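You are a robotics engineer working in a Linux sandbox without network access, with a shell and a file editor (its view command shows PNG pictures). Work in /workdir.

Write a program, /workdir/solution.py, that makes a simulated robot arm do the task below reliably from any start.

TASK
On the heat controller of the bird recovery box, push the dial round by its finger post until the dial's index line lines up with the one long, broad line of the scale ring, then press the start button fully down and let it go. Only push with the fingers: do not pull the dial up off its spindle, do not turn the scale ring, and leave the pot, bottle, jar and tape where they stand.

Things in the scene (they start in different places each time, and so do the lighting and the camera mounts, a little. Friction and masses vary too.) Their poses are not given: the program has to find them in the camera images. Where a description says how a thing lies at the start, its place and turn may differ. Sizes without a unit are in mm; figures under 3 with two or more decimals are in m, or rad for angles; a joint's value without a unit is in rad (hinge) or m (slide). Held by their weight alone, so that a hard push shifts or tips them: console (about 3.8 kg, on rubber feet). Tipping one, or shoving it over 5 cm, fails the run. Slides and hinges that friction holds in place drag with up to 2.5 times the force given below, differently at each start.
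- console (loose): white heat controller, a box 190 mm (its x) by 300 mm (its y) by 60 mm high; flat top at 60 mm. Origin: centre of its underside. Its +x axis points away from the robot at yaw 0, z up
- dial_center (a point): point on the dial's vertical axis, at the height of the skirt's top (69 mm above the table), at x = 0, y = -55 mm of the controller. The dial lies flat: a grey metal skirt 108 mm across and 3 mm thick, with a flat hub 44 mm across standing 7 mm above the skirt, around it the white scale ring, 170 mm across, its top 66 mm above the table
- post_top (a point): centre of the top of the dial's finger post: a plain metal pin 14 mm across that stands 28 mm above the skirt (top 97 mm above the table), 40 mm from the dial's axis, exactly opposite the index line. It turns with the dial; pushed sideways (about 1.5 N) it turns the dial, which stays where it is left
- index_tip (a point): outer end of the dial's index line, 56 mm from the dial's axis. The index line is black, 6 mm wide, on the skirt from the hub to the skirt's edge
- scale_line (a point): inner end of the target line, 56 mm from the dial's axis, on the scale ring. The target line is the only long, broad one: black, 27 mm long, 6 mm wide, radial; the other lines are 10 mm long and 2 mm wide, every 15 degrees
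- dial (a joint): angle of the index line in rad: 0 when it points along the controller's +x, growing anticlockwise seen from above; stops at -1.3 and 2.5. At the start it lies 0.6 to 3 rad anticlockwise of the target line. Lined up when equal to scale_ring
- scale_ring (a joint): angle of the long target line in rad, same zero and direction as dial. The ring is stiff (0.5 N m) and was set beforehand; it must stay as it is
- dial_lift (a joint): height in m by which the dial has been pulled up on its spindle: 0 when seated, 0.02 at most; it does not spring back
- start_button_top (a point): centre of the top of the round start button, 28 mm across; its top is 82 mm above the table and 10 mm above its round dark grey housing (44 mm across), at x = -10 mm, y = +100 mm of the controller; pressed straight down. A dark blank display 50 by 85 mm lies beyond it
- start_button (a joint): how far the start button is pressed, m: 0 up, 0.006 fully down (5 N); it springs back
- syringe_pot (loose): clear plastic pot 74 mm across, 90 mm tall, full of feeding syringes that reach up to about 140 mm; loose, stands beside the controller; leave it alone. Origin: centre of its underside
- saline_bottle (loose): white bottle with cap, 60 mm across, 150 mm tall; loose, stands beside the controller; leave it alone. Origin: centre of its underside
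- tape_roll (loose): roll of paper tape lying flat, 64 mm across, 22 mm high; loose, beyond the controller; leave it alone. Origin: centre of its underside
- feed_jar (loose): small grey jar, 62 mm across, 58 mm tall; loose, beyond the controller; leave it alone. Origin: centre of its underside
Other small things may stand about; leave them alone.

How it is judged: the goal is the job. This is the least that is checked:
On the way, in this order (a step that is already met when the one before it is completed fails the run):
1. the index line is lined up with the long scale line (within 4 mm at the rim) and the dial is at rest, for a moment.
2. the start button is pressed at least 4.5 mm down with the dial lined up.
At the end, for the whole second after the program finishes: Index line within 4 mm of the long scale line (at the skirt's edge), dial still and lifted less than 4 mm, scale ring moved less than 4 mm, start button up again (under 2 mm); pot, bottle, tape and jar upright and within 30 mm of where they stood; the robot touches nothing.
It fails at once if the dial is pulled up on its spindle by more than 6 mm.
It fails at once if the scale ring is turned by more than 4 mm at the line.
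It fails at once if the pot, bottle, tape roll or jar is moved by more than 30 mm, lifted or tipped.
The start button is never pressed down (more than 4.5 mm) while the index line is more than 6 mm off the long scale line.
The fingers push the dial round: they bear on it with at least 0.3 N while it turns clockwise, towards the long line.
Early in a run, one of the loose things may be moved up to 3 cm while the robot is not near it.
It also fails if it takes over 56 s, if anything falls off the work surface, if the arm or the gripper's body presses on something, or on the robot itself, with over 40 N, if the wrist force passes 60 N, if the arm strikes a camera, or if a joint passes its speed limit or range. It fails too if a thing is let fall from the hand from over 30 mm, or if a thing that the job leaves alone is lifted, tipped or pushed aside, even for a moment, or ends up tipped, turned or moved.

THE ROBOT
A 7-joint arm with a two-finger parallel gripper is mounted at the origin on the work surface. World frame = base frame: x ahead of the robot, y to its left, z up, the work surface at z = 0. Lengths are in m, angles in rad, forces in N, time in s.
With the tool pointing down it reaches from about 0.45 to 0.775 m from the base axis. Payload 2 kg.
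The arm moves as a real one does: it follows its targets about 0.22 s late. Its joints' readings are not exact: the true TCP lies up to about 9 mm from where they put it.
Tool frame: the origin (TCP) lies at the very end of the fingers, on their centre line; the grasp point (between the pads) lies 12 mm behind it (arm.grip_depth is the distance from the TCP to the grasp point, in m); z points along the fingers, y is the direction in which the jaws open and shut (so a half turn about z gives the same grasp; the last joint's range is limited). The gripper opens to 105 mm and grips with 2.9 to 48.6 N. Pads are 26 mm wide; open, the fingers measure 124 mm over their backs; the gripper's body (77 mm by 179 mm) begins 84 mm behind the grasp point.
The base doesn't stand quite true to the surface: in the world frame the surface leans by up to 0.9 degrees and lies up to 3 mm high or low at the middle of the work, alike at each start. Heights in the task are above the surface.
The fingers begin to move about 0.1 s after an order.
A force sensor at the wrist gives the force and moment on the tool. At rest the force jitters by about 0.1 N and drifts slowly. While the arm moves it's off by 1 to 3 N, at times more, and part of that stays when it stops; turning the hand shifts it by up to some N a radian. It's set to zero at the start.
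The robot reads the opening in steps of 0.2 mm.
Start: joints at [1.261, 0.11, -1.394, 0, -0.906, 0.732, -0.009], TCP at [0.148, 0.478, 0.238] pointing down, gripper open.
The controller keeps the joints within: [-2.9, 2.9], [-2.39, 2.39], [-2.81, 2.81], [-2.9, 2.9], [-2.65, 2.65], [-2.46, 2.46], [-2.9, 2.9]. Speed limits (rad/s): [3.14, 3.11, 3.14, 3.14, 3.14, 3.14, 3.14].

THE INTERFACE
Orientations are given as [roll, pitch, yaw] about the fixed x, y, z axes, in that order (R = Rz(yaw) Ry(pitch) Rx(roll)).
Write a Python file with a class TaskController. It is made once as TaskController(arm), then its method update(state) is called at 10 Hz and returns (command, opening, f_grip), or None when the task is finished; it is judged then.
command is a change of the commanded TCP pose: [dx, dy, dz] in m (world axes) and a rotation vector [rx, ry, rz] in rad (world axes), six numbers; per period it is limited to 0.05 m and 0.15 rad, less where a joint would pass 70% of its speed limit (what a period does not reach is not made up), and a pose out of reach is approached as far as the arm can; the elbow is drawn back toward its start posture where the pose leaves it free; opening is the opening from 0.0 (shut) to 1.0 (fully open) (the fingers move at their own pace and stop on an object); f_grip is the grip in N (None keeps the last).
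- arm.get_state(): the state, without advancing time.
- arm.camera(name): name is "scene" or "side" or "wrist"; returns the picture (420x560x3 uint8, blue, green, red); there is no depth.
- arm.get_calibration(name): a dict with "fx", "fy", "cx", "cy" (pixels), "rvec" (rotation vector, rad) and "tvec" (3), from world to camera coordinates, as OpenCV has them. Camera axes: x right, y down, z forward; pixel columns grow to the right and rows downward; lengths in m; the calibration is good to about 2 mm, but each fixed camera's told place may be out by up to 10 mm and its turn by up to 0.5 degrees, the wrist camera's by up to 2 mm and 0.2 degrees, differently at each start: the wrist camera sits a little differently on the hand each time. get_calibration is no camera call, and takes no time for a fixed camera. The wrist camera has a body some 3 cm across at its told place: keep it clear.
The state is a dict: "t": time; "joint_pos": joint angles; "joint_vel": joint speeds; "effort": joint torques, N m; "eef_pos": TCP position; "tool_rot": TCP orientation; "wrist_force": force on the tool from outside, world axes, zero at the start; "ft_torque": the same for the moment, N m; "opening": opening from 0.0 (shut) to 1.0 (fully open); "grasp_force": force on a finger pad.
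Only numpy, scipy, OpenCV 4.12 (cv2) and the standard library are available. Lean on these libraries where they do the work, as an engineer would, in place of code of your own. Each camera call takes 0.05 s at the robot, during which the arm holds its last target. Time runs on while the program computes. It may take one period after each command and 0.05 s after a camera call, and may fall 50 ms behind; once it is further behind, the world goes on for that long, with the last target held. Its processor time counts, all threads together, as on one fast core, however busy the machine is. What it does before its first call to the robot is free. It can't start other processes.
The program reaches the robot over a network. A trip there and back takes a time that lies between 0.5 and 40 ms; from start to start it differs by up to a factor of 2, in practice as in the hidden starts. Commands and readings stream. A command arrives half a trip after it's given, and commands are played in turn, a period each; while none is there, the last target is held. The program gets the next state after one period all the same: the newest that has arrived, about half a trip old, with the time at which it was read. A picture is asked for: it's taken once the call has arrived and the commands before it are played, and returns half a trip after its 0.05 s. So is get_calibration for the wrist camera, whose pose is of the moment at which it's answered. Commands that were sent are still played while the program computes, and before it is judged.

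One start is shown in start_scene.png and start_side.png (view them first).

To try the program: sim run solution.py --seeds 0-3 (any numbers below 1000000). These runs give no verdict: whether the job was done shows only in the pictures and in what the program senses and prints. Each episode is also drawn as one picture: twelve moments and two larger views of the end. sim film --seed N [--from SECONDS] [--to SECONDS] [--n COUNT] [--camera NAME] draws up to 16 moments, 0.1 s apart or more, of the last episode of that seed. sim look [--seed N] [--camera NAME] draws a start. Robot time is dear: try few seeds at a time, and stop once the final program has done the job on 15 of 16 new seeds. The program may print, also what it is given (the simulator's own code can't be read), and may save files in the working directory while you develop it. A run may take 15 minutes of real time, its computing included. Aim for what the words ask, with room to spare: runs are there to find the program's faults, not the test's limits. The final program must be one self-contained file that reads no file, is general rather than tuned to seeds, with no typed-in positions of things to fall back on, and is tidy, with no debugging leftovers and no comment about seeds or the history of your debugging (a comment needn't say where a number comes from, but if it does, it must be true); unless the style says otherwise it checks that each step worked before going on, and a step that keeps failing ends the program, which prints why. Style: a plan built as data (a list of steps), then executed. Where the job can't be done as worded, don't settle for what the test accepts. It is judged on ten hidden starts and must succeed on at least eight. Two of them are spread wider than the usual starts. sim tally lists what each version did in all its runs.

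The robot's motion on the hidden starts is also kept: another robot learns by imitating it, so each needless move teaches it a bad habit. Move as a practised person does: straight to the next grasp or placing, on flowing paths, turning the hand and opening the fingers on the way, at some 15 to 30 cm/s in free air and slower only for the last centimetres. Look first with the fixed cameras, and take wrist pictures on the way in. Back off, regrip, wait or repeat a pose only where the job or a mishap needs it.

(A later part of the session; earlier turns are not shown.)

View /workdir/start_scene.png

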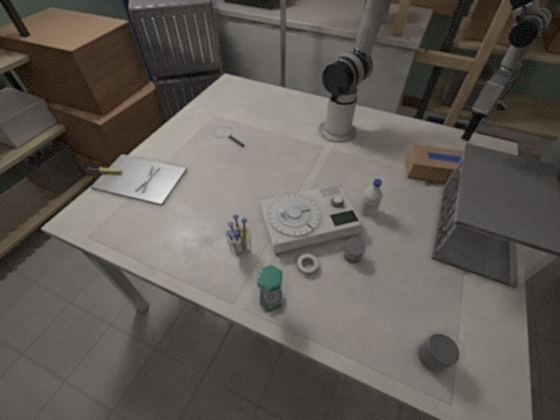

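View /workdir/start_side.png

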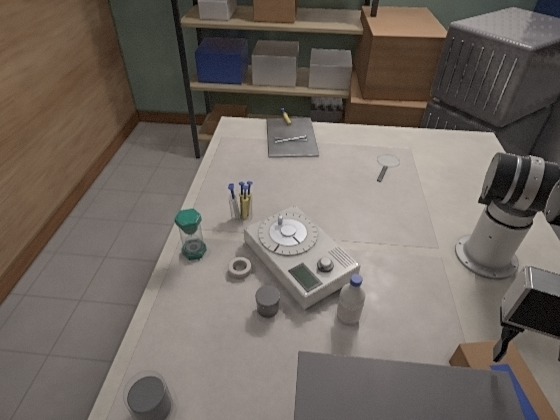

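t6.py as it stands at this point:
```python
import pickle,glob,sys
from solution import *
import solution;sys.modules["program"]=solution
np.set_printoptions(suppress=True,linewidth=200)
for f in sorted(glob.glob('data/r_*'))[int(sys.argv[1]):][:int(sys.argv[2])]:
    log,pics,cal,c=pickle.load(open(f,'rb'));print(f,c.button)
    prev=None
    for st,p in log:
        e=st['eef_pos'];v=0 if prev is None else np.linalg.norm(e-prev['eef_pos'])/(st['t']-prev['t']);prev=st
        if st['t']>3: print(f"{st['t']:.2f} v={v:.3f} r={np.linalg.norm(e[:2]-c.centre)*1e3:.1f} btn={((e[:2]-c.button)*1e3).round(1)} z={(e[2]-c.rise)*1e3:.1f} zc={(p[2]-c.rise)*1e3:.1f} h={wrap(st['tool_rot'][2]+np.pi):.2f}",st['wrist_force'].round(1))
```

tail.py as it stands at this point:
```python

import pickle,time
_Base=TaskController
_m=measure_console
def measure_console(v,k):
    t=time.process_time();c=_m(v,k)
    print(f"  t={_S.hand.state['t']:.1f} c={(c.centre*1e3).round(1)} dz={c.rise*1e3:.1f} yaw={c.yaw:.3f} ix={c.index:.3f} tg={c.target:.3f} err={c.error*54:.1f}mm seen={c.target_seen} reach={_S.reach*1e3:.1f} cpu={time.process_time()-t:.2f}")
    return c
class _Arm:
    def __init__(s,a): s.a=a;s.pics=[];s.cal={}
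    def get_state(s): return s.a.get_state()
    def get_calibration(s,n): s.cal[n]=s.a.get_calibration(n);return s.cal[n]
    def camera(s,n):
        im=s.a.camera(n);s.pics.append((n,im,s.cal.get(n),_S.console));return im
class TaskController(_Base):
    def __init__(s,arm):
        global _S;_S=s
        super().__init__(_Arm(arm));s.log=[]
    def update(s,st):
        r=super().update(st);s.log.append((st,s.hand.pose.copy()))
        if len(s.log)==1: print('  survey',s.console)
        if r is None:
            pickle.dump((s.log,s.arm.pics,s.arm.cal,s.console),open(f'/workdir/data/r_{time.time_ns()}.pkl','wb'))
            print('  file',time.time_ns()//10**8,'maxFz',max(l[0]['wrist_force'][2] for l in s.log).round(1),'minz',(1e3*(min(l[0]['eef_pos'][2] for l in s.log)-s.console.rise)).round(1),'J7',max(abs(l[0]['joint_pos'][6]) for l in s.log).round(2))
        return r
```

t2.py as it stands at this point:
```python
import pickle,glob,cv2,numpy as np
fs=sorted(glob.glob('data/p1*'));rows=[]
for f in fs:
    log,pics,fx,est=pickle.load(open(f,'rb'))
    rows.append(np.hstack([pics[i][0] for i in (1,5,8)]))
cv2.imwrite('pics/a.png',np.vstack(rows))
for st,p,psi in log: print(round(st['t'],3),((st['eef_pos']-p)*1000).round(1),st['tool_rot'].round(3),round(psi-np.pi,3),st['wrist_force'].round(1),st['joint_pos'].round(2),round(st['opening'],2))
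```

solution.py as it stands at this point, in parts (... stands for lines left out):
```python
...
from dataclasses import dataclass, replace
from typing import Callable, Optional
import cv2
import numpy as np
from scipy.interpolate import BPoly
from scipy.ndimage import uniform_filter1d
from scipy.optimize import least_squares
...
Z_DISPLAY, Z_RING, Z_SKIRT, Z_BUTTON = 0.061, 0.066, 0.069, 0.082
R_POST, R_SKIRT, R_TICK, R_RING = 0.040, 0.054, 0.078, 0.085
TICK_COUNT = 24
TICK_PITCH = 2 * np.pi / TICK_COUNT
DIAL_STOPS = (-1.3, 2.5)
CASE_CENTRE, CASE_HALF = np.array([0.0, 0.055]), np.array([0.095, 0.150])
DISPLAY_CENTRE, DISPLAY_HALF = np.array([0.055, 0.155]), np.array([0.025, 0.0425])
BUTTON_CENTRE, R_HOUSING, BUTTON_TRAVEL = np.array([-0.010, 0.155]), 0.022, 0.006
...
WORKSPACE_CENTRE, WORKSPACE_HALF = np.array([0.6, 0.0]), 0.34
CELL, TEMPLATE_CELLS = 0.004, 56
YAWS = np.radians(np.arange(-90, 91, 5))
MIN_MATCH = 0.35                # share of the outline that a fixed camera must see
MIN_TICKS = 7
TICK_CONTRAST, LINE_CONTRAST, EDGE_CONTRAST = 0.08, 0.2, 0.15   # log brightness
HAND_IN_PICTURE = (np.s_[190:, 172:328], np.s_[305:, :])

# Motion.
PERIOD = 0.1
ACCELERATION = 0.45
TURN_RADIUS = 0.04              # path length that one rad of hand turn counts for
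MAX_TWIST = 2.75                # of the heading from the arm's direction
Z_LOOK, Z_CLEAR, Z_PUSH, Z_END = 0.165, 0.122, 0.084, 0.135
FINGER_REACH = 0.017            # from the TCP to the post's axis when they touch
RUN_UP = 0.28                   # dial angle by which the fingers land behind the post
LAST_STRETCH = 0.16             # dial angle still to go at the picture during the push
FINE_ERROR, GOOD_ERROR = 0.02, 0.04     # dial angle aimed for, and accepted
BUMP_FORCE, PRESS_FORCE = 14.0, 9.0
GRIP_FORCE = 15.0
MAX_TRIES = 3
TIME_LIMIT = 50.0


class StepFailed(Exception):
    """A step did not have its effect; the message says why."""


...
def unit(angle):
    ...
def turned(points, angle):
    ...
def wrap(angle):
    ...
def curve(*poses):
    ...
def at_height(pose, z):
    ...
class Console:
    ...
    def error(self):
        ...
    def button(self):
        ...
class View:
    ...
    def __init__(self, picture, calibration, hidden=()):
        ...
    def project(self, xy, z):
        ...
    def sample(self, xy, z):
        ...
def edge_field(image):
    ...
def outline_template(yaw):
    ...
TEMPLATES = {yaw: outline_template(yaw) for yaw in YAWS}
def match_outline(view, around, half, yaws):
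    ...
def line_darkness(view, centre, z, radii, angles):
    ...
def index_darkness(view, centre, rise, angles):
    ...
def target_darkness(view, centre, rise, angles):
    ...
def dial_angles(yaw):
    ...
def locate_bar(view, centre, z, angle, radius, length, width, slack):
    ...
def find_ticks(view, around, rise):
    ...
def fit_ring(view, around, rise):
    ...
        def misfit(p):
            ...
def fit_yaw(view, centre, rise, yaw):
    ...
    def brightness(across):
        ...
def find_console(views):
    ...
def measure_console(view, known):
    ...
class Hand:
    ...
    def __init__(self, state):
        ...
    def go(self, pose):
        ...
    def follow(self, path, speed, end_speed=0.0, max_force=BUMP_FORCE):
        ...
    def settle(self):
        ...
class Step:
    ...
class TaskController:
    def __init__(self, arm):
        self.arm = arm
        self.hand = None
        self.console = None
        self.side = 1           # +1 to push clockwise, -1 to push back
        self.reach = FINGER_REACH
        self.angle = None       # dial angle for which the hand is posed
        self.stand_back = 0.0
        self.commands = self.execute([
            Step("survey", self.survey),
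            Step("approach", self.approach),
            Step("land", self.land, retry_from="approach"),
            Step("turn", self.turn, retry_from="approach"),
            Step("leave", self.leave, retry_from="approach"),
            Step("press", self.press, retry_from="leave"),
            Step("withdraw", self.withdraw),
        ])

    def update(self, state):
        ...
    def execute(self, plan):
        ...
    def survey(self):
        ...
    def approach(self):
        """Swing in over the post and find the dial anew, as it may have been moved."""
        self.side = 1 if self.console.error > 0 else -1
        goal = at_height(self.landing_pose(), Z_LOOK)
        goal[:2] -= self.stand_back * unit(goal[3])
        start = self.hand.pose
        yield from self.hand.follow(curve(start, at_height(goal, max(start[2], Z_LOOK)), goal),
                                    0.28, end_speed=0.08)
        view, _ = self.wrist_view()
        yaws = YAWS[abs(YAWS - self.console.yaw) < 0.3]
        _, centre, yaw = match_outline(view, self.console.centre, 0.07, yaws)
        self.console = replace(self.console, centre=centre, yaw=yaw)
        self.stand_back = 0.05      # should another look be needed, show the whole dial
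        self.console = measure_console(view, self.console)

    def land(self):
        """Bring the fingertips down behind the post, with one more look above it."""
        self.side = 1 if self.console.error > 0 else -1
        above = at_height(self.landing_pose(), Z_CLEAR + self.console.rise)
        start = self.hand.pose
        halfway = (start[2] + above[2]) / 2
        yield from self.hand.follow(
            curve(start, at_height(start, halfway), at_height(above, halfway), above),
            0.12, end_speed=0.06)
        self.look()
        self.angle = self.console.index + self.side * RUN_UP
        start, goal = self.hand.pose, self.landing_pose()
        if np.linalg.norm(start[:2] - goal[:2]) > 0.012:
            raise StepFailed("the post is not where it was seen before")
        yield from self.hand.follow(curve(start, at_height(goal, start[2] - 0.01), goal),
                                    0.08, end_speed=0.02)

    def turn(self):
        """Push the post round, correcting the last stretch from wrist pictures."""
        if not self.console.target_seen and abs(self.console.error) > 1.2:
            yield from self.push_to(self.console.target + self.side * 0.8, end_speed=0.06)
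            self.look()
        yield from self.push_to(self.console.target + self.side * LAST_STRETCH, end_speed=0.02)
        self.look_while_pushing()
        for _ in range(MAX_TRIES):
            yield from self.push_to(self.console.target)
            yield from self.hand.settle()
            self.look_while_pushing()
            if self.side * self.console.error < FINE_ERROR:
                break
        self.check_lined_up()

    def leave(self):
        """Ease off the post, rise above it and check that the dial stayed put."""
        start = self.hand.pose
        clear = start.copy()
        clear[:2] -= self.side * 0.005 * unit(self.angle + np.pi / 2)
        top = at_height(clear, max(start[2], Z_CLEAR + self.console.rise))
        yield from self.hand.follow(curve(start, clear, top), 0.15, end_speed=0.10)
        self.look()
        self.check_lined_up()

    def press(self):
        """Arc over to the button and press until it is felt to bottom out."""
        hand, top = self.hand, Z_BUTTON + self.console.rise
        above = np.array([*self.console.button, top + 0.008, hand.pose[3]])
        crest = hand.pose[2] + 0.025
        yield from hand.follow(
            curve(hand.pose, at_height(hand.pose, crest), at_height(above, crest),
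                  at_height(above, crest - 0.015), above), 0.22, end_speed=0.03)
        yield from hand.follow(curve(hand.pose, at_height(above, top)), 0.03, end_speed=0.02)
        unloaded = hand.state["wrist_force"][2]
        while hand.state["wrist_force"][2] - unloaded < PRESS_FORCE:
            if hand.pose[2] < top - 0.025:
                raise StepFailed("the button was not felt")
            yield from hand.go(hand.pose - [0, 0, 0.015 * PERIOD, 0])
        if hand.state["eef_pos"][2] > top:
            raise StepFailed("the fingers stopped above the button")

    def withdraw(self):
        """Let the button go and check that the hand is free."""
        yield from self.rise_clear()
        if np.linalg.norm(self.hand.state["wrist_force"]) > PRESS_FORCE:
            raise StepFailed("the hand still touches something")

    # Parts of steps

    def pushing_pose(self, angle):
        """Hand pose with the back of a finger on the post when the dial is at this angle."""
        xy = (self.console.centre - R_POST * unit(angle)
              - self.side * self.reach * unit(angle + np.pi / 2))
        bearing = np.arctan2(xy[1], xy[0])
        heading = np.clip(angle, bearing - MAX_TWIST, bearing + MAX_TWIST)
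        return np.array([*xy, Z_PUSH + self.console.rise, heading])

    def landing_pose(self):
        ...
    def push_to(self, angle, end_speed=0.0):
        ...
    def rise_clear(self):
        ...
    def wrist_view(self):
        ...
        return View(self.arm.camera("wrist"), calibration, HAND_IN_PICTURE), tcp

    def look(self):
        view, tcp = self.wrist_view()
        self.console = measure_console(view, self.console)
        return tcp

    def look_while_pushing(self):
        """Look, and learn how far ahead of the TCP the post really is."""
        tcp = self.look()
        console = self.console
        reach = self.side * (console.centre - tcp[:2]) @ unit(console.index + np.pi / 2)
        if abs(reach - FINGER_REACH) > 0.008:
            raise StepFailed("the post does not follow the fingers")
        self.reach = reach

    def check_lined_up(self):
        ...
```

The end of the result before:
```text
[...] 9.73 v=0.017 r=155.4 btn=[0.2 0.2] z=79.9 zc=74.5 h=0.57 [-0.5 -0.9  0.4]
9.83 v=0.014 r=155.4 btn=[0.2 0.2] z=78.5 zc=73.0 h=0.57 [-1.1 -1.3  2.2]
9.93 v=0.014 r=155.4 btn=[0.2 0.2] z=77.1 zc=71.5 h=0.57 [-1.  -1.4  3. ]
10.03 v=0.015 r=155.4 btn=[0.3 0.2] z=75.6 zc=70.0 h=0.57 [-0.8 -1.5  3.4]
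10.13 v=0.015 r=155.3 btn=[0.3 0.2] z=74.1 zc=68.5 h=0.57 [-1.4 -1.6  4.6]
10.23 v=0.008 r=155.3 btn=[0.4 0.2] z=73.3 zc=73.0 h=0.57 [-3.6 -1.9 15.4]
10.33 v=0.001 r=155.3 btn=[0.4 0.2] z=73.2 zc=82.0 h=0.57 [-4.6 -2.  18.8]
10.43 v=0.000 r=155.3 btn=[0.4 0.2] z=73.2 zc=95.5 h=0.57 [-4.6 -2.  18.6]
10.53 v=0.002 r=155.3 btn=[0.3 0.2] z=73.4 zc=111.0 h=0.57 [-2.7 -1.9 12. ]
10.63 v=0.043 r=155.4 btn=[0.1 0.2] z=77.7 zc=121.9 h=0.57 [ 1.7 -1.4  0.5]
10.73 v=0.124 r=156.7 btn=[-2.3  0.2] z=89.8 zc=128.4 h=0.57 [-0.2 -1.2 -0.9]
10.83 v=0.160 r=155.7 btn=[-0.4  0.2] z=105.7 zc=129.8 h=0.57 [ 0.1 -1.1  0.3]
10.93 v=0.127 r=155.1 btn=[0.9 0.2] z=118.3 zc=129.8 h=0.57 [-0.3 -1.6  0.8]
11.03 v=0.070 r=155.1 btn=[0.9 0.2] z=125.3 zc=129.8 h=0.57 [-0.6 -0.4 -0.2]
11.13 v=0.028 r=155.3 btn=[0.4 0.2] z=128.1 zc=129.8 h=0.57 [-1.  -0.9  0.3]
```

```bash
cd /workdir; python3 - <<'E'
s=open('solution.py').read()
def rep(a,b):
    global s
    assert s.count(a)==1,a
    s=s.replace(a,b)
rep("0.165, 0.122, 0.084, 0.135","0.165, 0.122, 0.086, 0.135")
rep("""FINGER_REACH = 0.017            # from the TCP to the post's axis when they touch
RUN_UP = 0.28                   # dial angle by which the fingers land behind the post
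LAST_STRETCH = 0.16 ""","""REACH_RANGE = (0.009, 0.025)    # from the TCP to the post's axis when they touch
SAFE_REACH = 0.020              # assumed until measured; errs towards stopping short
RUN_UP = 0.20                   # dial angle by which the fingers land behind the post
LAST_STRETCH = 0.10 """)
rep("BUMP_FORCE, PRESS_FORCE = 14.0, 9.0","BUMP_FORCE, PRESS_FORCE, SPRING_FORCE = 14.0, 9.0, 1.2")
rep("MAX_TRIES = 3\n","MAX_TRIES, MAX_NUDGES = 3, 6\n")
rep("        self.reach = FINGER_REACH\n","        self.reach = SAFE_REACH\n")
rep("""        self.side = 1 if self.console.error > 0 else -1
        goal = at""","""        self.choose_side()
        goal = at""")
rep("""        self.side = 1 if self.console.error > 0 else -1
        above""","""        self.choose_side()
        above""")
rep("""    def pushing_pose(""","""    def choose_side(self):
        self.side = 1 if self.console.error > 0 else -1
        self.reach = SAFE_REACH

    def pushing_pose(""")
rep("""        self.look_while_pushing()
        for _ in range(MAX_TRIES):""","""        before = self.console.index
        tcp = self.look()
        if self.side * (before - self.console.index) > FINE_ERROR:
            self.learn_reach(tcp)
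        for _ in range(MAX_NUDGES):""")
rep("""            self.look_while_pushing()
            if self.side * self.console.error < FINE_ERROR:
                break
""","""            tcp = self.look()
            if self.side * self.console.error < FINE_ERROR:
                break
            self.learn_reach(tcp)
""")
rep('''    def look_while_pushing(self):
        """Look, and learn how far ahead of the TCP the post really is."""
        tcp = self.look()
''','''    def learn_reach(self, tcp):
        """Take over how far ahead of the TCP the post was in the last picture."""
''')
rep("if abs(reach - FINGER_REACH) > 0.008:","if not REACH_RANGE[0] < reach < REACH_RANGE[1]:")
rep("""0.005 * unit(self.angle + np.pi / 2)""","""0.012 * unit(self.angle + np.pi / 2)""")
rep("curve(start, clear, top), 0.15","curve(start, clear, clear, top), 0.15")
a=s.index("        yield from hand.follow(curve(hand.pose, at_height(above, top))");b=s.index("    def withdraw")
s=s[:a]+'''        heights, forces = [], []
        while len(forces) < 4 or forces[-1] - np.median(forces[:4]) < PRESS_FORCE:
            if hand.pose[2] < top - 0.025:
                raise StepFailed("the button was not felt")
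            speed = 0.03 if hand.pose[2] > top + 0.001 else 0.015
            yield from hand.go(hand.pose - [0, 0, speed * PERIOD, 0])
            heights.append(hand.state["eef_pos"][2])
            forces.append(hand.state["wrist_force"][2])
        to_go, forces = np.array(heights) - heights[-1], np.array(forces)
        free = forces[to_go > BUTTON_TRAVEL]
        sprung = forces[(to_go > 0.0005) & (to_go < BUTTON_TRAVEL * 2 / 3)]
        if not (len(free) and len(sprung) and sprung.mean() - np.median(free) > SPRING_FORCE):
            raise StepFailed("what the fingers pressed did not give like the button")

'''+s[b:]
open('solution.py','w').write(s)
t=open('tail.py').read()
t=t.replace("        if r is None:\n","        if r is None:\n            s.arm.get_calibration('wrist');s.arm.camera('wrist')\n")
open('tail.py','w').write(t)
E
cat > t7.py <<'E'
# independent end check: skirt height from the oblique last picture, press trace
import pickle,glob,sys
from solution import *
import solution;sys.modules["program"]=solution
np.set_printoptions(suppress=True,linewidth=200)
tiles=[]
for f in sorted(glob.glob('data/r_*'))[int(sys.argv[1]):]:
    log,pics,cal,c=pickle.load(open(f,'rb'))
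    v=View(pics[-1][1],pics[-1][2],HAND_IN_PICTURE)
    try: m=measure_console(v,c)
    except StepFailed as e: print(e);m=c
    a=np.linspace(0,2*np.pi,180);zs=np.arange(-.003,.008,.00025);sc=[]
    for z in zs:
        d=v.sample((m.centre+.0548*unit(a))[None],Z_SKIRT+m.rise+z)-v.sample((m.centre+.0532*unit(a))[None],Z_SKIRT+m.rise+z)
        sc.append(np.nanmean(np.minimum(abs(d),.25)))
    Z=np.array([l[0]['eef_pos'][2] for l in log])-c.rise;F=np.array([l[0]['wrist_force'] for l in log]);P=np.array([l[0]['eef_pos'][:2] for l in log])
    k=np.argmax(F[:,2]>9);tg=Z[k-16:k+1]-Z[k];ff=F[k-16:k+1,2]
    near=np.linalg.norm(P-c.centre,axis=1)<.06
    print(f[12:18],(c.centre*1e3).round(),'final err mm %.1f'%(m.error*54),'lift %.1f'%(zs[np.argmax(sc)]*1e3),'bottom %.1f'%(Z[k:k+4].min()*1e3),'spring %.1f'%(ff[(tg>.0005)&(tg<.004)].mean()-np.median(ff[tg>.006])),'btn',((P[k]-m.button)*1e3).round(1),'push zmin %.1f'%(Z[near].min()*1e3),'maxF push %.1f'%np.linalg.norm(F[near],axis=1).max(),'free %.1f'%np.linalg.norm(F[:k-16][~near[:k-16]],axis=1).max())
    tiles.append(cv2.resize(pics[-1][1],None,fx=.7,fy=.7,interpolation=cv2.INTER_AREA))
while len(tiles)%4: tiles.append(0*tiles[0])
cv2.imwrite('pics/a.png',np.vstack([np.hstack(tiles[i:i+4]) for i in range(0,len(tiles),4)]))
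E
cat solution.py tail.py > dev.py; sim run dev.py --seeds 5-8; python3 t7.py -4; python3 t6.py -1 1
```

View /workdir/pics/a.png

```text
seed 5: ran (17.82 s, 0.33 s of it while the program computed)
  peaks (forces smoothed over 0.04 s; joint_speed as a share of its limit): {'wrist_N': 15.85, 'joint_speed': 0.44}
  printed:
      survey Console(centre=array([ 0.67 , -0.052]), yaw=np.float64(0.0), index=np.float64(1.4900000000000027), target=np.float64(-0.8099999999999994), rise=0.0, target_seen=False)
      t=3.7 c=[672.5 -56.1] dz=3.6 yaw=0.011 ix=1.497 tg=-0.815 err=124.8mm seen=False reach=20.0 cpu=0.02
      t=4.2 c=[673.2 -56.8] dz=2.4 yaw=0.012 ix=1.499 tg=-0.813 err=124.9mm seen=False reach=20.0 cpu=0.02
      t=6.1 c=[674.9 -59. ] dz=3.0 yaw=0.013 ix=0.456 tg=-0.811 err=68.5mm seen=True reach=20.0 cpu=0.02
      t=6.8 c=[674.2 -59.9] dz=3.7 yaw=0.012 ix=-0.294 tg=-0.813 err=28.0mm seen=True reach=20.0 cpu=0.02
      t=7.8 c=[673.8 -59.9] dz=3.8 yaw=0.014 ix=-0.860 tg=-0.813 err=-2.5mm seen=True reach=14.5 cpu=0.02
    step 'turn' failed: the index line is -2.5 mm off
      t=9.4 c=[673.6 -59.8] dz=3.9 yaw=0.013 ix=-0.869 tg=-0.815 err=-2.9mm seen=True reach=20.0 cpu=0.02
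      t=10.1 c=[673.3 -59.9] dz=3.4 yaw=0.014 ix=-0.867 tg=-0.815 err=-2.8mm seen=True reach=20.0 cpu=0.02
      t=10.8 c=[673.3 -59.9] dz=3.2 yaw=0.013 ix=-0.866 tg=-0.815 err=-2.8mm seen=True reach=20.0 cpu=0.02
      t=11.6 c=[673.7 -59.8] dz=3.3 yaw=0.013 ix=-0.876 tg=-0.815 err=-3.3mm seen=True reach=20.0 cpu=0.02
      t=12.0 c=[673.7 -59.8] dz=3.4 yaw=0.013 ix=-0.865 tg=-0.815 err=-2.7mm seen=True reach=17.8 cpu=0.02
      t=12.6 c=[673.8 -59.8] dz=3.5 yaw=0.013 ix=-0.839 tg=-0.815 err=-1.3mm seen=True reach=16.5 cpu=0.02
      t=12.8 c=[673.8 -59.8] dz=3.5 yaw=0.013 ix=-0.838 tg=-0.815 err=-1.2mm seen=True reach=16.0 cpu=0.02
      t=13.1 c=[673.8 -59.8] dz=3.4 yaw=0.013 ix=-0.820 tg=-0.815 err=-0.3mm seen=True reach=15.6 cpu=0.02
      t=13.5 c=[673.7 -59.8] dz=3.4 yaw=0.013 ix=-0.815 tg=-0.815 err=-0.0mm seen=True reach=15.6 cpu=0.02
    done: start pressed with the index line 0.0 mm from the long line
      file 17992148404 maxFz 15.3 minz 75.4 J7 1.84
seed 6: ran (12.04 s, 0.33 s of it while the program computed)
  peaks (forces smoothed over 0.04 s; joint_speed as a share of its limit): {'wrist_N': 17.28, 'joint_speed': 0.39}
  printed:
      survey Console(centre=array([ 0.568, -0.188]), yaw=np.float64(0.0), index=np.float64(1.7100000000000029), target=np.float64(0.47000000000000175), rise=0.0, target_seen=False)
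      t=3.8 c=[ 569.2 -196.6] dz=5.3 yaw=0.022 ix=1.758 tg=0.505 err=67.7mm seen=False reach=20.0 cpu=0.02
      t=4.3 c=[ 569.8 -197.7] dz=4.7 yaw=0.024 ix=1.757 tg=0.505 err=67.6mm seen=True reach=20.0 cpu=0.02
      t=5.9 c=[ 570.  -198.4] dz=5.0 yaw=0.024 ix=1.083 tg=0.507 err=31.1mm seen=True reach=20.0 cpu=0.02
      t=6.9 c=[ 569.8 -198.7] dz=5.5 yaw=0.023 ix=0.509 tg=0.507 err=0.2mm seen=True reach=14.2 cpu=0.02
      t=7.3 c=[ 569.8 -198.7] dz=5.4 yaw=0.022 ix=0.503 tg=0.507 err=-0.2mm seen=True reach=14.2 cpu=0.02
    done: start pressed with the index line 0.2 mm from the long line
      file 17992148369 maxFz 17.0 minz 73.3 J7 2.32
seed 7: ran (12.29 s, 0.32 s of it while the program computed)
  peaks (forces smoothed over 0.04 s; joint_speed as a share of its limit): {'wrist_N': 15.73, 'joint_speed': 0.42}
  printed:
      survey Console(centre=array([0.574, 0.026]), yaw=np.float64(0.04363323129985824), index=np.float64(2.0936332312998616), target=np.float64(-0.42636676870014084), rise=0.0, target_seen=False)
      t=3.2 c=[580.1  15.3] dz=1.9 yaw=0.068 ix=2.046 tg=-0.411 err=132.7mm seen=False reach=20.0 cpu=0.02
      t=3.7 c=[579.9  15.2] dz=2.2 yaw=0.069 ix=2.045 tg=-0.411 err=132.6mm seen=False reach=20.0 cpu=0.02
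      t=5.7 c=[580.   15.9] dz=2.6 yaw=0.080 ix=0.885 tg=-0.398 err=69.3mm seen=True reach=20.0 cpu=0.02
      t=6.4 c=[580.4  16.1] dz=3.3 yaw=0.069 ix=0.131 tg=-0.409 err=29.2mm seen=True reach=20.0 cpu=0.02
      t=7.3 c=[580.6  16.2] dz=3.7 yaw=0.069 ix=-0.421 tg=-0.410 err=-0.6mm seen=True reach=15.4 cpu=0.02
      t=7.8 c=[580.5  16.2] dz=3.7 yaw=0.069 ix=-0.430 tg=-0.410 err=-1.1mm seen=True reach=15.4 cpu=0.02
    done: start pressed with the index line 1.1 mm from the long line
      file 17992148369 maxFz 15.6 minz 73.8 J7 2.27
seed 8: ran (11.15 s, 0.33 s of it while the program computed)
  peaks (forces smoothed over 0.04 s; joint_speed as a share of its limit): {'wrist_N': 24.8, 'joint_speed': 0.41}
  printed:
      survey Console(centre=array([0.472, 0.038]), yaw=np.float64(0.1308996938995747), index=np.float64(1.7008996938995775), target=np.float64(0.4408996938995763), rise=0.0, target_seen=False)
      t=3.0 c=[470.4  39.3] dz=1.6 yaw=0.143 ix=1.637 tg=0.461 err=63.5mm seen=True reach=20.0 cpu=0.02
      t=3.5 c=[470.7  38.8] dz=0.5 yaw=0.143 ix=1.638 tg=0.462 err=63.5mm seen=True reach=20.0 cpu=0.02
      t=5.1 c=[470.8  39.2] dz=1.7 yaw=0.141 ix=0.948 tg=0.460 err=26.4mm seen=True reach=20.0 cpu=0.02
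      t=6.0 c=[470.8  39.4] dz=2.2 yaw=0.144 ix=0.468 tg=0.464 err=0.2mm seen=True reach=15.2 cpu=0.02
      t=6.5 c=[470.9  39.2] dz=2.4 yaw=0.144 ix=0.456 tg=0.464 err=-0.4mm seen=True reach=15.2 cpu=0.02
    done: start pressed with the index line 0.4 mm from the long line
      file 17992148378 maxFz 24.5 minz 73.8 J7 1.89
seed 5 drawn, picture: /workdir/pics/film_24_5.png
seed 6 drawn, picture: /workdir/pics/film_24_6.png
seed 7 drawn, picture: /workdir/pics/film_24_7.png
seed 8 drawn, picture: /workdir/pics/film_24_8.png
4 run
148369 [ 570. -199.] final err mm -0.6 lift 0.0 bottom 73.3 spring 3.9 btn [-0.2 -2. ] push zmin 80.7 maxF push 6.7 free 3.0
148369 [581.  16.] final err mm -1.4 lift -0.5 bottom 73.8 spring 4.1 btn [ 0.3 -0.9] push zmin 80.4 maxF push 6.3 free 3.0
148378 [471.  39.] final err mm -0.6 lift -1.5 bottom 73.8 spring 3.8 btn [ 1.2 -2.2] push zmin 81.0 maxF push 4.2 free 3.4
the index line is not in the wrist picture
148404 [674. -60.] final err mm -0.0 lift -2.2 bottom 75.4 spring 3.4 btn [0.3 0. ] push zmin 79.8 maxF push 7.5 free 3.6
data/r_1799214840456761612.pkl [0.6617704  0.09502859]
3.02 v=0.279 r=158.4 btn=[-102.6  -45.5] z=217.1 zc=205.3 h=1.59 [ 1.  -0.7  0.2]
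3.12 v=0.280 r=130.6 btn=[-83.3 -65.5] z=214.4 zc=200.4 h=1.60 [ 0.1 -2.3  0.6]
3.23 v=0.280 r=102.8 btn=[-63.9 -85.4] z=211.1 zc=194.1 h=1.62 [ 0.2 -0.8  2.3]
3.33 v=0.280 r=75.2 btn=[ -44.6 -105.3] z=207.2 zc=187.1 h=1.63 [-1.5 -0.6  2.7]
3.42 v=0.279 r=47.9 btn=[ -25.4 -125. ] z=202.3 zc=178.9 h=1.65 [-2.4 -1.2 -0.5]
3.52 v=0.263 r=22.8 btn=[  -7.8 -143.4] z=196.1 zc=169.3 h=1.66 [ 0.2 -0.1 -0.9]
3.62 v=0.229 r=6.5 btn=[   7.2 -159.2] z=188.7 zc=161.6 h=1.67 [-1.3 -0.7 -1.3]
3.73 v=0.186 r=17.6 btn=[  18.4 -171.3] z=180.2 zc=149.6 h=1.68 [ 1.4  0.3 -0.2]
3.88 v=0.116 r=30.5 btn=[  27.8 -180.9] z=167.7 zc=137.9 h=1.69 [ 0.7 -0.7 -0.7]
3.98 v=0.069 r=33.2 btn=[  30.  -182.8] z=161.4 zc=126.7 h=1.69 [ 0.2 -0.   0.5]
4.08 v=0.088 r=37.6 btn=[  34.9 -184.6] z=154.3 zc=122.2 h=1.69 [ 1.1 -0.3  0.8]
4.18 v=0.122 r=39.3 btn=[  35.7 -186.1] z=142.2 zc=114.3 h=1.69 [ 0.5 -0.5  0.2]
4.33 v=0.096 r=39.9 btn=[  35.1 -187.4] z=127.9 zc=106.3 h=1.70 [ 0.  -0.   0.6]
4.43 v=0.057 r=40.9 btn=[  36.  -187.9] z=122.3 zc=98.3 h=1.70 [0.5 0.2 0.6]
4.53 v=0.069 r=41.4 btn=[  36.5 -188.2] z=115.4 zc=90.3 h=1.70 [-1.2 -0.5  0.2]
4.63 v=0.081 r=41.5 btn=[  36.4 -188.4] z=107.3 zc=85.0 h=1.70 [ 0.8  0.  -0.6]
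4.73 v=0.081 r=41.6 btn=[  36.4 -188.5] z=99.2 zc=85.0 h=1.70 [-0.3  1.   0.3]
4.83 v=0.071 r=41.5 btn=[  36.1 -188.6] z=92.1 zc=85.0 h=1.70 [-0.5  0.  -0.7]
4.93 v=0.056 r=41.3 btn=[  34.5 -189.4] z=86.8 zc=85.0 h=1.65 [-0.9  0.6 -0.4]
5.03 v=0.069 r=40.8 btn=[  30.7 -191.1] z=81.3 zc=85.0 h=1.57 [ 0.3  1.  -0.7]
5.13 v=0.044 r=41.2 btn=[  27.2 -193.1] z=79.8 zc=85.0 h=1.46 [ 1.1 -0.2  0.5]
5.23 v=0.040 r=41.6 btn=[  23.5 -194.8] z=80.2 zc=85.0 h=1.34 [ 3.6  0.8 -0.8]
5.33 v=0.036 r=42.0 btn=[  20.2 -196.1] z=80.6 zc=85.0 h=1.22 [ 4.5 -1.  -3.7]
5.43 v=0.055 r=42.0 btn=[  14.7 -196.8] z=80.6 zc=85.0 h=1.10 [ 3.6 -3.9 -3.4]
5.53 v=0.058 r=42.1 btn=[   8.9 -196.8] z=80.6 zc=85.0 h=0.97 [ 3.7 -4.8 -4. ]
5.63 v=0.060 r=42.1 btn=[   3. -196.] z=80.5 zc=85.0 h=0.85 [ 1.7 -5.6 -3.1]
5.73 v=0.054 r=42.7 btn=[  -2.3 -195. ] z=80.5 zc=85.0 h=0.72 [ 4.3 -0.7 -2.1]
5.83 v=0.049 r=43.8 btn=[  -7.2 -194.3] z=80.8 zc=85.0 h=0.59 [ 3.7 -2.2  0.2]
5.93 v=0.049 r=45.1 btn=[ -11.9 -193.1] z=81.1 zc=85.0 h=0.47 [ 2.8 -2.5 -0.5]
6.03 v=0.055 r=45.2 btn=[ -16.5 -190. ] z=81.1 zc=85.0 h=0.34 [ 3.4 -3.9 -1.7]
6.13 v=0.059 r=45.4 btn=[ -20.9 -186.1] z=81.0 zc=85.1 h=0.22 [ 2.5 -3.9 -1.1]
6.28 v=0.051 r=45.5 btn=[ -25.9 -180.3] z=81.0 zc=85.2 h=0.06 [ 0.3 -3.7 -0.8]
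6.38 v=0.043 r=45.7 btn=[ -28.3 -176.7] z=80.9 zc=85.4 h=-0.04 [ 0.  -3.9 -0.5]
6.48 v=0.050 r=45.9 btn=[ -30.6 -172.2] z=80.8 zc=85.5 h=-0.16 [-0.2 -6.  -0.2]
6.58 v=0.054 r=46.1 btn=[ -32.5 -167.2] z=80.8 zc=85.6 h=-0.28 [-1.4 -4.8  0.5]
6.68 v=0.055 r=46.3 btn=[ -33.8 -161.8] z=80.8 zc=85.7 h=-0.41 [-3.4 -3.3  1.5]
6.78 v=0.054 r=46.3 btn=[ -34.4 -156.4] z=80.7 zc=86.1 h=-0.53 [-6.  -4.2  1.9]
6.94 v=0.039 r=46.3 btn=[ -34.1 -150.2] z=80.6 zc=86.4 h=-0.66 [-5.  -2.   1.2]
7.04 v=0.031 r=46.4 btn=[ -33.8 -147.2] z=80.6 zc=86.4 h=-0.72 [-3.1 -2.5  1.4]
7.14 v=0.034 r=45.8 btn=[ -32.5 -144.1] z=81.2 zc=86.4 h=-0.77 [-4.2 -2.8 -2.8]
7.24 v=0.024 r=45.2 btn=[ -31.3 -142. ] z=81.4 zc=86.4 h=-0.80 [-4.2 -1.7 -1.8]
7.34 v=0.012 r=44.7 btn=[ -30.6 -141.2] z=81.5 zc=86.4 h=-0.81 [-3.7 -1.7 -1.5]
7.44 v=0.017 r=43.7 btn=[ -29.4 -140.5] z=82.4 zc=86.4 h=-0.82 [-2.3 -3.4 -2.5]
7.54 v=0.033 r=42.2 btn=[ -27.2 -139. ] z=84.3 zc=86.4 h=-0.82 [-1.9 -3.4 -2.5]
7.64 v=0.023 r=41.6 btn=[ -25.9 -137.6] z=85.6 zc=86.4 h=-0.81 [-0.9 -3.3 -2.7]
7.74 v=0.013 r=41.4 btn=[ -25.2 -136.6] z=86.3 zc=86.4 h=-0.81 [-1.  -3.1 -2.8]
7.84 v=0.007 r=41.3 btn=[ -24.9 -136.1] z=86.6 zc=90.9 h=-0.81 [-0.8 -3.8 -2.6]
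7.99 v=0.003 r=41.4 btn=[ -24.8 -135.8] z=86.9 zc=99.9 h=-0.81 [-0.1 -3.4 -2.3]
8.09 v=0.011 r=41.8 btn=[ -25.2 -135.6] z=87.9 zc=113.4 h=-0.81 [ 0.7 -2.7 -1.3]
8.19 v=0.030 r=42.4 btn=[ -25.6 -135.4] z=90.8 zc=124.1 h=-0.81 [ 1.5 -1.5 -1.4]
8.29 v=0.089 r=42.4 btn=[ -25.6 -135.2] z=99.7 zc=130.4 h=-0.81 [ 2.  -0.5 -0.3]
8.39 v=0.126 r=41.6 btn=[ -24.7 -135.3] z=112.3 zc=131.6 h=-0.81 [ 1.4 -1.3 -0.9]
8.49 v=0.104 r=41.2 btn=[ -24.3 -135.3] z=122.7 zc=131.6 h=-0.81 [ 1.5 -0.8  0. ]
8.59 v=0.058 r=41.4 btn=[ -24.5 -135.3] z=128.5 zc=131.6 h=-0.81 [ 1.6 -0.1  0.3]
8.69 v=0.022 r=41.9 btn=[ -25.1 -135.3] z=130.6 zc=131.6 h=-0.81 [ 1.7 -1.5 -0.4]
8.79 v=0.007 r=42.3 btn=[ -25.5 -135.3] z=131.2 zc=133.4 h=-0.81 [ 1.5 -1.2  0.1]
8.89 v=0.004 r=42.4 btn=[ -25.6 -135.2] z=131.6 zc=136.9 h=-0.81 [ 1.4 -1.2  0.2]
8.99 v=0.012 r=42.7 btn=[ -25.5 -134.4] z=132.5 zc=142.1 h=-0.82 [ 0.9 -2.   0.1]
9.09 v=0.049 r=44.4 btn=[ -24.8 -130. ] z=134.6 zc=149.2 h=-0.84 [ 0.3 -1.5  0.4]
9.19 v=0.092 r=48.4 btn=[ -23.4 -121.9] z=138.5 zc=155.7 h=-0.87 [ 0.8 -1.7  0.3]
9.29 v=0.134 r=55.8 btn=[ -21.2 -110.1] z=144.6 zc=160.4 h=-0.91 [ 0.7 -2.2 -0.3]
9.39 v=0.162 r=66.2 btn=[-18.5 -96.1] z=152.3 zc=150.4 h=-0.96 [ 1.5 -1.  -1. ]
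9.55 v=0.138 r=82.0 btn=[-14.6 -77.3] z=162.8 zc=144.6 h=-1.02 [ 1.6 -0.7  0.2]
9.65 v=0.039 r=84.9 btn=[-13.5 -73.8] z=161.4 zc=140.1 h=-1.03 [ 1.9 -1.2  1.4]
9.75 v=0.076 r=84.2 btn=[-12.6 -74.3] z=153.8 zc=135.0 h=-1.04 [ 1.5 -1.3  0. ]
9.85 v=0.107 r=77.1 btn=[ -7.3 -80.2] z=146.6 zc=127.3 h=-1.05 [ 1.3 -1.4  0.5]
9.95 v=0.129 r=66.2 btn=[ -1.2 -90. ] z=140.9 zc=122.5 h=-1.06 [ 0.2 -1.1 -0.1]
10.05 v=0.126 r=55.8 btn=[  4.3 -99.6] z=134.8 zc=114.5 h=-1.06 [ 1.  -1.6  1.3]
10.20 v=0.081 r=47.6 btn=[   7.1 -107.5] z=126.2 zc=106.5 h=-1.07 [ 1.3 -1.2 -0.5]
10.30 v=0.044 r=45.9 btn=[   9.9 -109. ] z=123.1 zc=98.5 h=-1.07 [ 0.8 -1.3 -0.9]
10.40 v=0.054 r=45.4 btn=[  12.5 -109.5] z=118.4 zc=90.5 h=-1.07 [ 0.8 -1.3  0.5]
10.50 v=0.090 r=45.3 btn=[  11.4 -109.6] z=109.5 zc=86.0 h=-1.07 [ 1.  -0.4  0.5]
10.60 v=0.092 r=45.2 btn=[  10.4 -109.7] z=100.4 zc=86.0 h=-1.07 [ 0.8 -1.  -0.1]
10.70 v=0.073 r=45.1 btn=[   9.7 -109.8] z=93.1 zc=86.0 h=-1.06 [ 0.5 -1.5 -0.2]
10.80 v=0.057 r=45.1 btn=[   7.7 -110. ] z=87.8 zc=85.9 h=-1.02 [ 2.3 -1.  -0.4]
10.95 v=0.048 r=45.2 btn=[   3.5 -110.4] z=81.9 zc=85.9 h=-0.95 [ 1.4 -0.7  0.1]
11.05 v=0.017 r=45.1 btn=[   1.9 -110.9] z=81.5 zc=85.9 h=-0.90 [ 1.8 -0.8  0.7]
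11.15 v=0.015 r=44.9 btn=[   0.6 -111.4] z=81.7 zc=85.9 h=-0.85 [ 1.7 -0.9 -0.4]
11.25 v=0.008 r=44.8 btn=[   0.1 -111.7] z=82.2 zc=85.9 h=-0.83 [ 1.2 -0.7 -0.1]
11.35 v=0.016 r=44.8 btn=[  -0.1 -111.8] z=83.8 zc=85.9 h=-0.82 [ 1.6 -1.1  0.1]
11.45 v=0.014 r=44.8 btn=[  -0.5 -111.8] z=85.1 zc=85.9 h=-0.82 [ 1.  -0.8  0.1]
11.55 v=0.007 r=44.9 btn=[  -0.7 -111.8] z=85.8 zc=85.9 h=-0.82 [ 1.3 -1.3 -0.1]
11.71 v=0.003 r=44.9 btn=[  -1.  -111.9] z=86.2 zc=85.9 h=-0.81 [ 1.3 -1.  -0. ]
11.81 v=0.007 r=44.6 btn=[  -1.5 -112.3] z=86.3 zc=85.9 h=-0.81 [ 0.9 -1.4 -0.4]
11.91 v=0.008 r=44.2 btn=[  -2.  -112.9] z=86.5 zc=85.9 h=-0.82 [ 1.2 -1.4 -0.2]
12.01 v=0.001 r=44.2 btn=[  -2.1 -113. ] z=86.5 zc=86.1 h=-0.81 [ 1.8  0.2 -0.8]
12.16 v=0.000 r=44.2 btn=[  -2.1 -113. ] z=86.5 zc=86.1 h=-0.81 [ 2.  -0.2 -0.6]
12.26 v=0.002 r=44.0 btn=[  -2.2 -113.2] z=86.6 zc=86.1 h=-0.81 [ 2.7  1.6 -0.6]
12.36 v=0.005 r=43.9 btn=[  -2.6 -113.5] z=86.7 zc=86.1 h=-0.81 [ 2.8  1.9 -1.5]
12.46 v=0.005 r=43.8 btn=[  -3.  -113.7] z=86.7 zc=86.1 h=-0.81 [ 2.8  2.2 -1.1]
12.56 v=0.003 r=43.7 btn=[  -3.3 -113.9] z=86.6 zc=86.1 h=-0.81 [ 2.5  2.3 -1.3]
12.71 v=0.001 r=43.7 btn=[  -3.4 -114. ] z=86.6 zc=86.1 h=-0.81 [ 2.1  2.3 -1.1]
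12.81 v=0.002 r=43.6 btn=[  -3.6 -114.1] z=86.6 zc=86.1 h=-0.81 [ 2.4  2.4 -0.7]
12.97 v=0.002 r=43.5 btn=[  -3.8 -114.3] z=86.6 zc=86.1 h=-0.81 [ 2.   2.5 -0.7]
13.07 v=0.001 r=43.5 btn=[  -3.9 -114.4] z=86.7 zc=86.2 h=-0.81 [ 2.1  2.8 -0.7]
13.22 v=0.001 r=43.4 btn=[  -4.  -114.5] z=86.7 zc=91.5 h=-0.81 [ 1.8  2.6 -0.8]
13.32 v=0.001 r=43.4 btn=[  -4.  -114.5] z=86.7 zc=105.0 h=-0.81 [ 1.4  3.1 -1.6]
13.42 v=0.039 r=42.4 btn=[  -1.7 -114.7] z=89.9 zc=118.8 h=-0.82 [ 0.9 -1.7  0. ]
13.52 v=0.083 r=42.9 btn=[   2.1 -113.1] z=97.1 zc=129.3 h=-0.82 [ 1.2 -1.8  0.2]
13.67 v=0.090 r=46.4 btn=[   4.3 -109.1] z=109.7 zc=134.8 h=-0.82 [ 1.  -1.7 -0.2]
13.77 v=0.081 r=51.0 btn=[   3.7 -104.5] z=116.4 zc=136.9 h=-0.82 [ 1.2 -2.1 -0.4]
13.87 v=0.136 r=61.4 btn=[  3.8 -94. ] z=125.1 zc=135.6 h=-0.82 [ 0.6 -2.4  0.7]
13.97 v=0.183 r=78.1 btn=[  3.9 -77.2] z=132.1 zc=129.0 h=-0.82 [ 2.  -1.6  1. ]
14.07 v=0.206 r=98.5 btn=[  3.3 -56.8] z=134.9 zc=116.0 h=-0.81 [ 0.6 -1.4 -0.7]
14.17 v=0.210 r=119.4 btn=[  1.8 -35.9] z=135.0 zc=102.7 h=-0.81 [-0.3 -0.4  1. ]
14.27 v=0.179 r=137.2 btn=[  1.5 -18.1] z=133.1 zc=93.6 h=-0.81 [ 1.2 -0.6  0.3]
14.37 v=0.158 r=148.2 btn=[ 2.2 -7. ] z=121.8 zc=90.0 h=-0.81 [ 1.8 -1.2 -0.2]
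14.47 v=0.152 r=152.7 btn=[ 0.2 -2.6] z=107.4 zc=87.0 h=-0.81 [ 1.7 -1.1 -0.8]
14.57 v=0.099 r=154.0 btn=[-0.6 -1.3] z=97.6 zc=84.0 h=-0.81 [ 1.7 -1.2 -0.3]
14.67 v=0.053 r=154.5 btn=[-0.2 -0.8] z=92.4 zc=81.0 h=-0.82 [ 1.4 -1.1  0.1]
14.77 v=0.036 r=154.8 btn=[ 0.2 -0.5] z=88.8 zc=79.5 h=-0.82 [ 1.3 -0.9  0.3]
14.87 v=0.033 r=155.1 btn=[ 0.3 -0.2] z=85.5 zc=78.0 h=-0.82 [ 1.3 -1.4  0.4]
14.97 v=0.028 r=155.3 btn=[ 0.1 -0. ] z=82.6 zc=76.5 h=-0.82 [ 1.4 -1.   0.1]
15.07 v=0.019 r=155.4 btn=[0.1 0.1] z=80.8 zc=75.0 h=-0.82 [ 0.6 -1.7  1.9]
15.17 v=0.014 r=155.4 btn=[0.2 0. ] z=79.4 zc=73.5 h=-0.82 [ 0.4 -2.1  2.8]
15.27 v=0.015 r=155.4 btn=[0.2 0. ] z=77.8 zc=72.0 h=-0.82 [-0.1 -2.3  3.4]
15.37 v=0.016 r=155.3 btn=[0.2 0. ] z=76.2 zc=70.5 h=-0.82 [ 0.5 -2.6  4.4]
15.47 v=0.008 r=155.3 btn=[0.3 0. ] z=75.4 zc=75.0 h=-0.82 [-2.  -2.9 13.3]
15.57 v=0.000 r=155.3 btn=[0.3 0. ] z=75.4 zc=84.0 h=-0.82 [-2.4 -3.2 14.6]
15.67 v=0.000 r=155.3 btn=[0.3 0. ] z=75.4 zc=97.5 h=-0.82 [-2.3 -3.5 15.3]
15.77 v=0.001 r=155.3 btn=[0.3 0. ] z=75.4 zc=112.9 h=-0.82 [-0.7 -3.1 12.4]
15.87 v=0.034 r=155.4 btn=[0.1 0. ] z=78.8 zc=123.8 h=-0.82 [ 3.1 -3.2  2. ]
15.97 v=0.120 r=155.3 btn=[-1.8 -0.2] z=90.6 zc=130.2 h=-0.82 [-0.4 -1.5 -0.6]
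16.07 v=0.163 r=155.4 btn=[-0.2  0. ] z=106.9 zc=131.6 h=-0.82 [ 1.  -1.6  0.3]
16.17 v=0.132 r=155.6 btn=[0.9 0.4] z=120.0 zc=131.6 h=-0.81 [ 1.3 -1.8  0. ]
16.27 v=0.071 r=156.0 btn=[0.9 0.8] z=127.1 zc=131.6 h=-0.81 [ 1.8 -1.5  0.4]
16.37 v=0.028 r=156.0 btn=[0.4 0.7] z=129.8 zc=131.6 h=-0.81 [ 1.4 -1.   0.2]
16.47 v=0.010 r=156.0 btn=[-0.   0.7] z=130.7 zc=131.6 h=-0.81 [ 1.6 -1.2  0. ]
```

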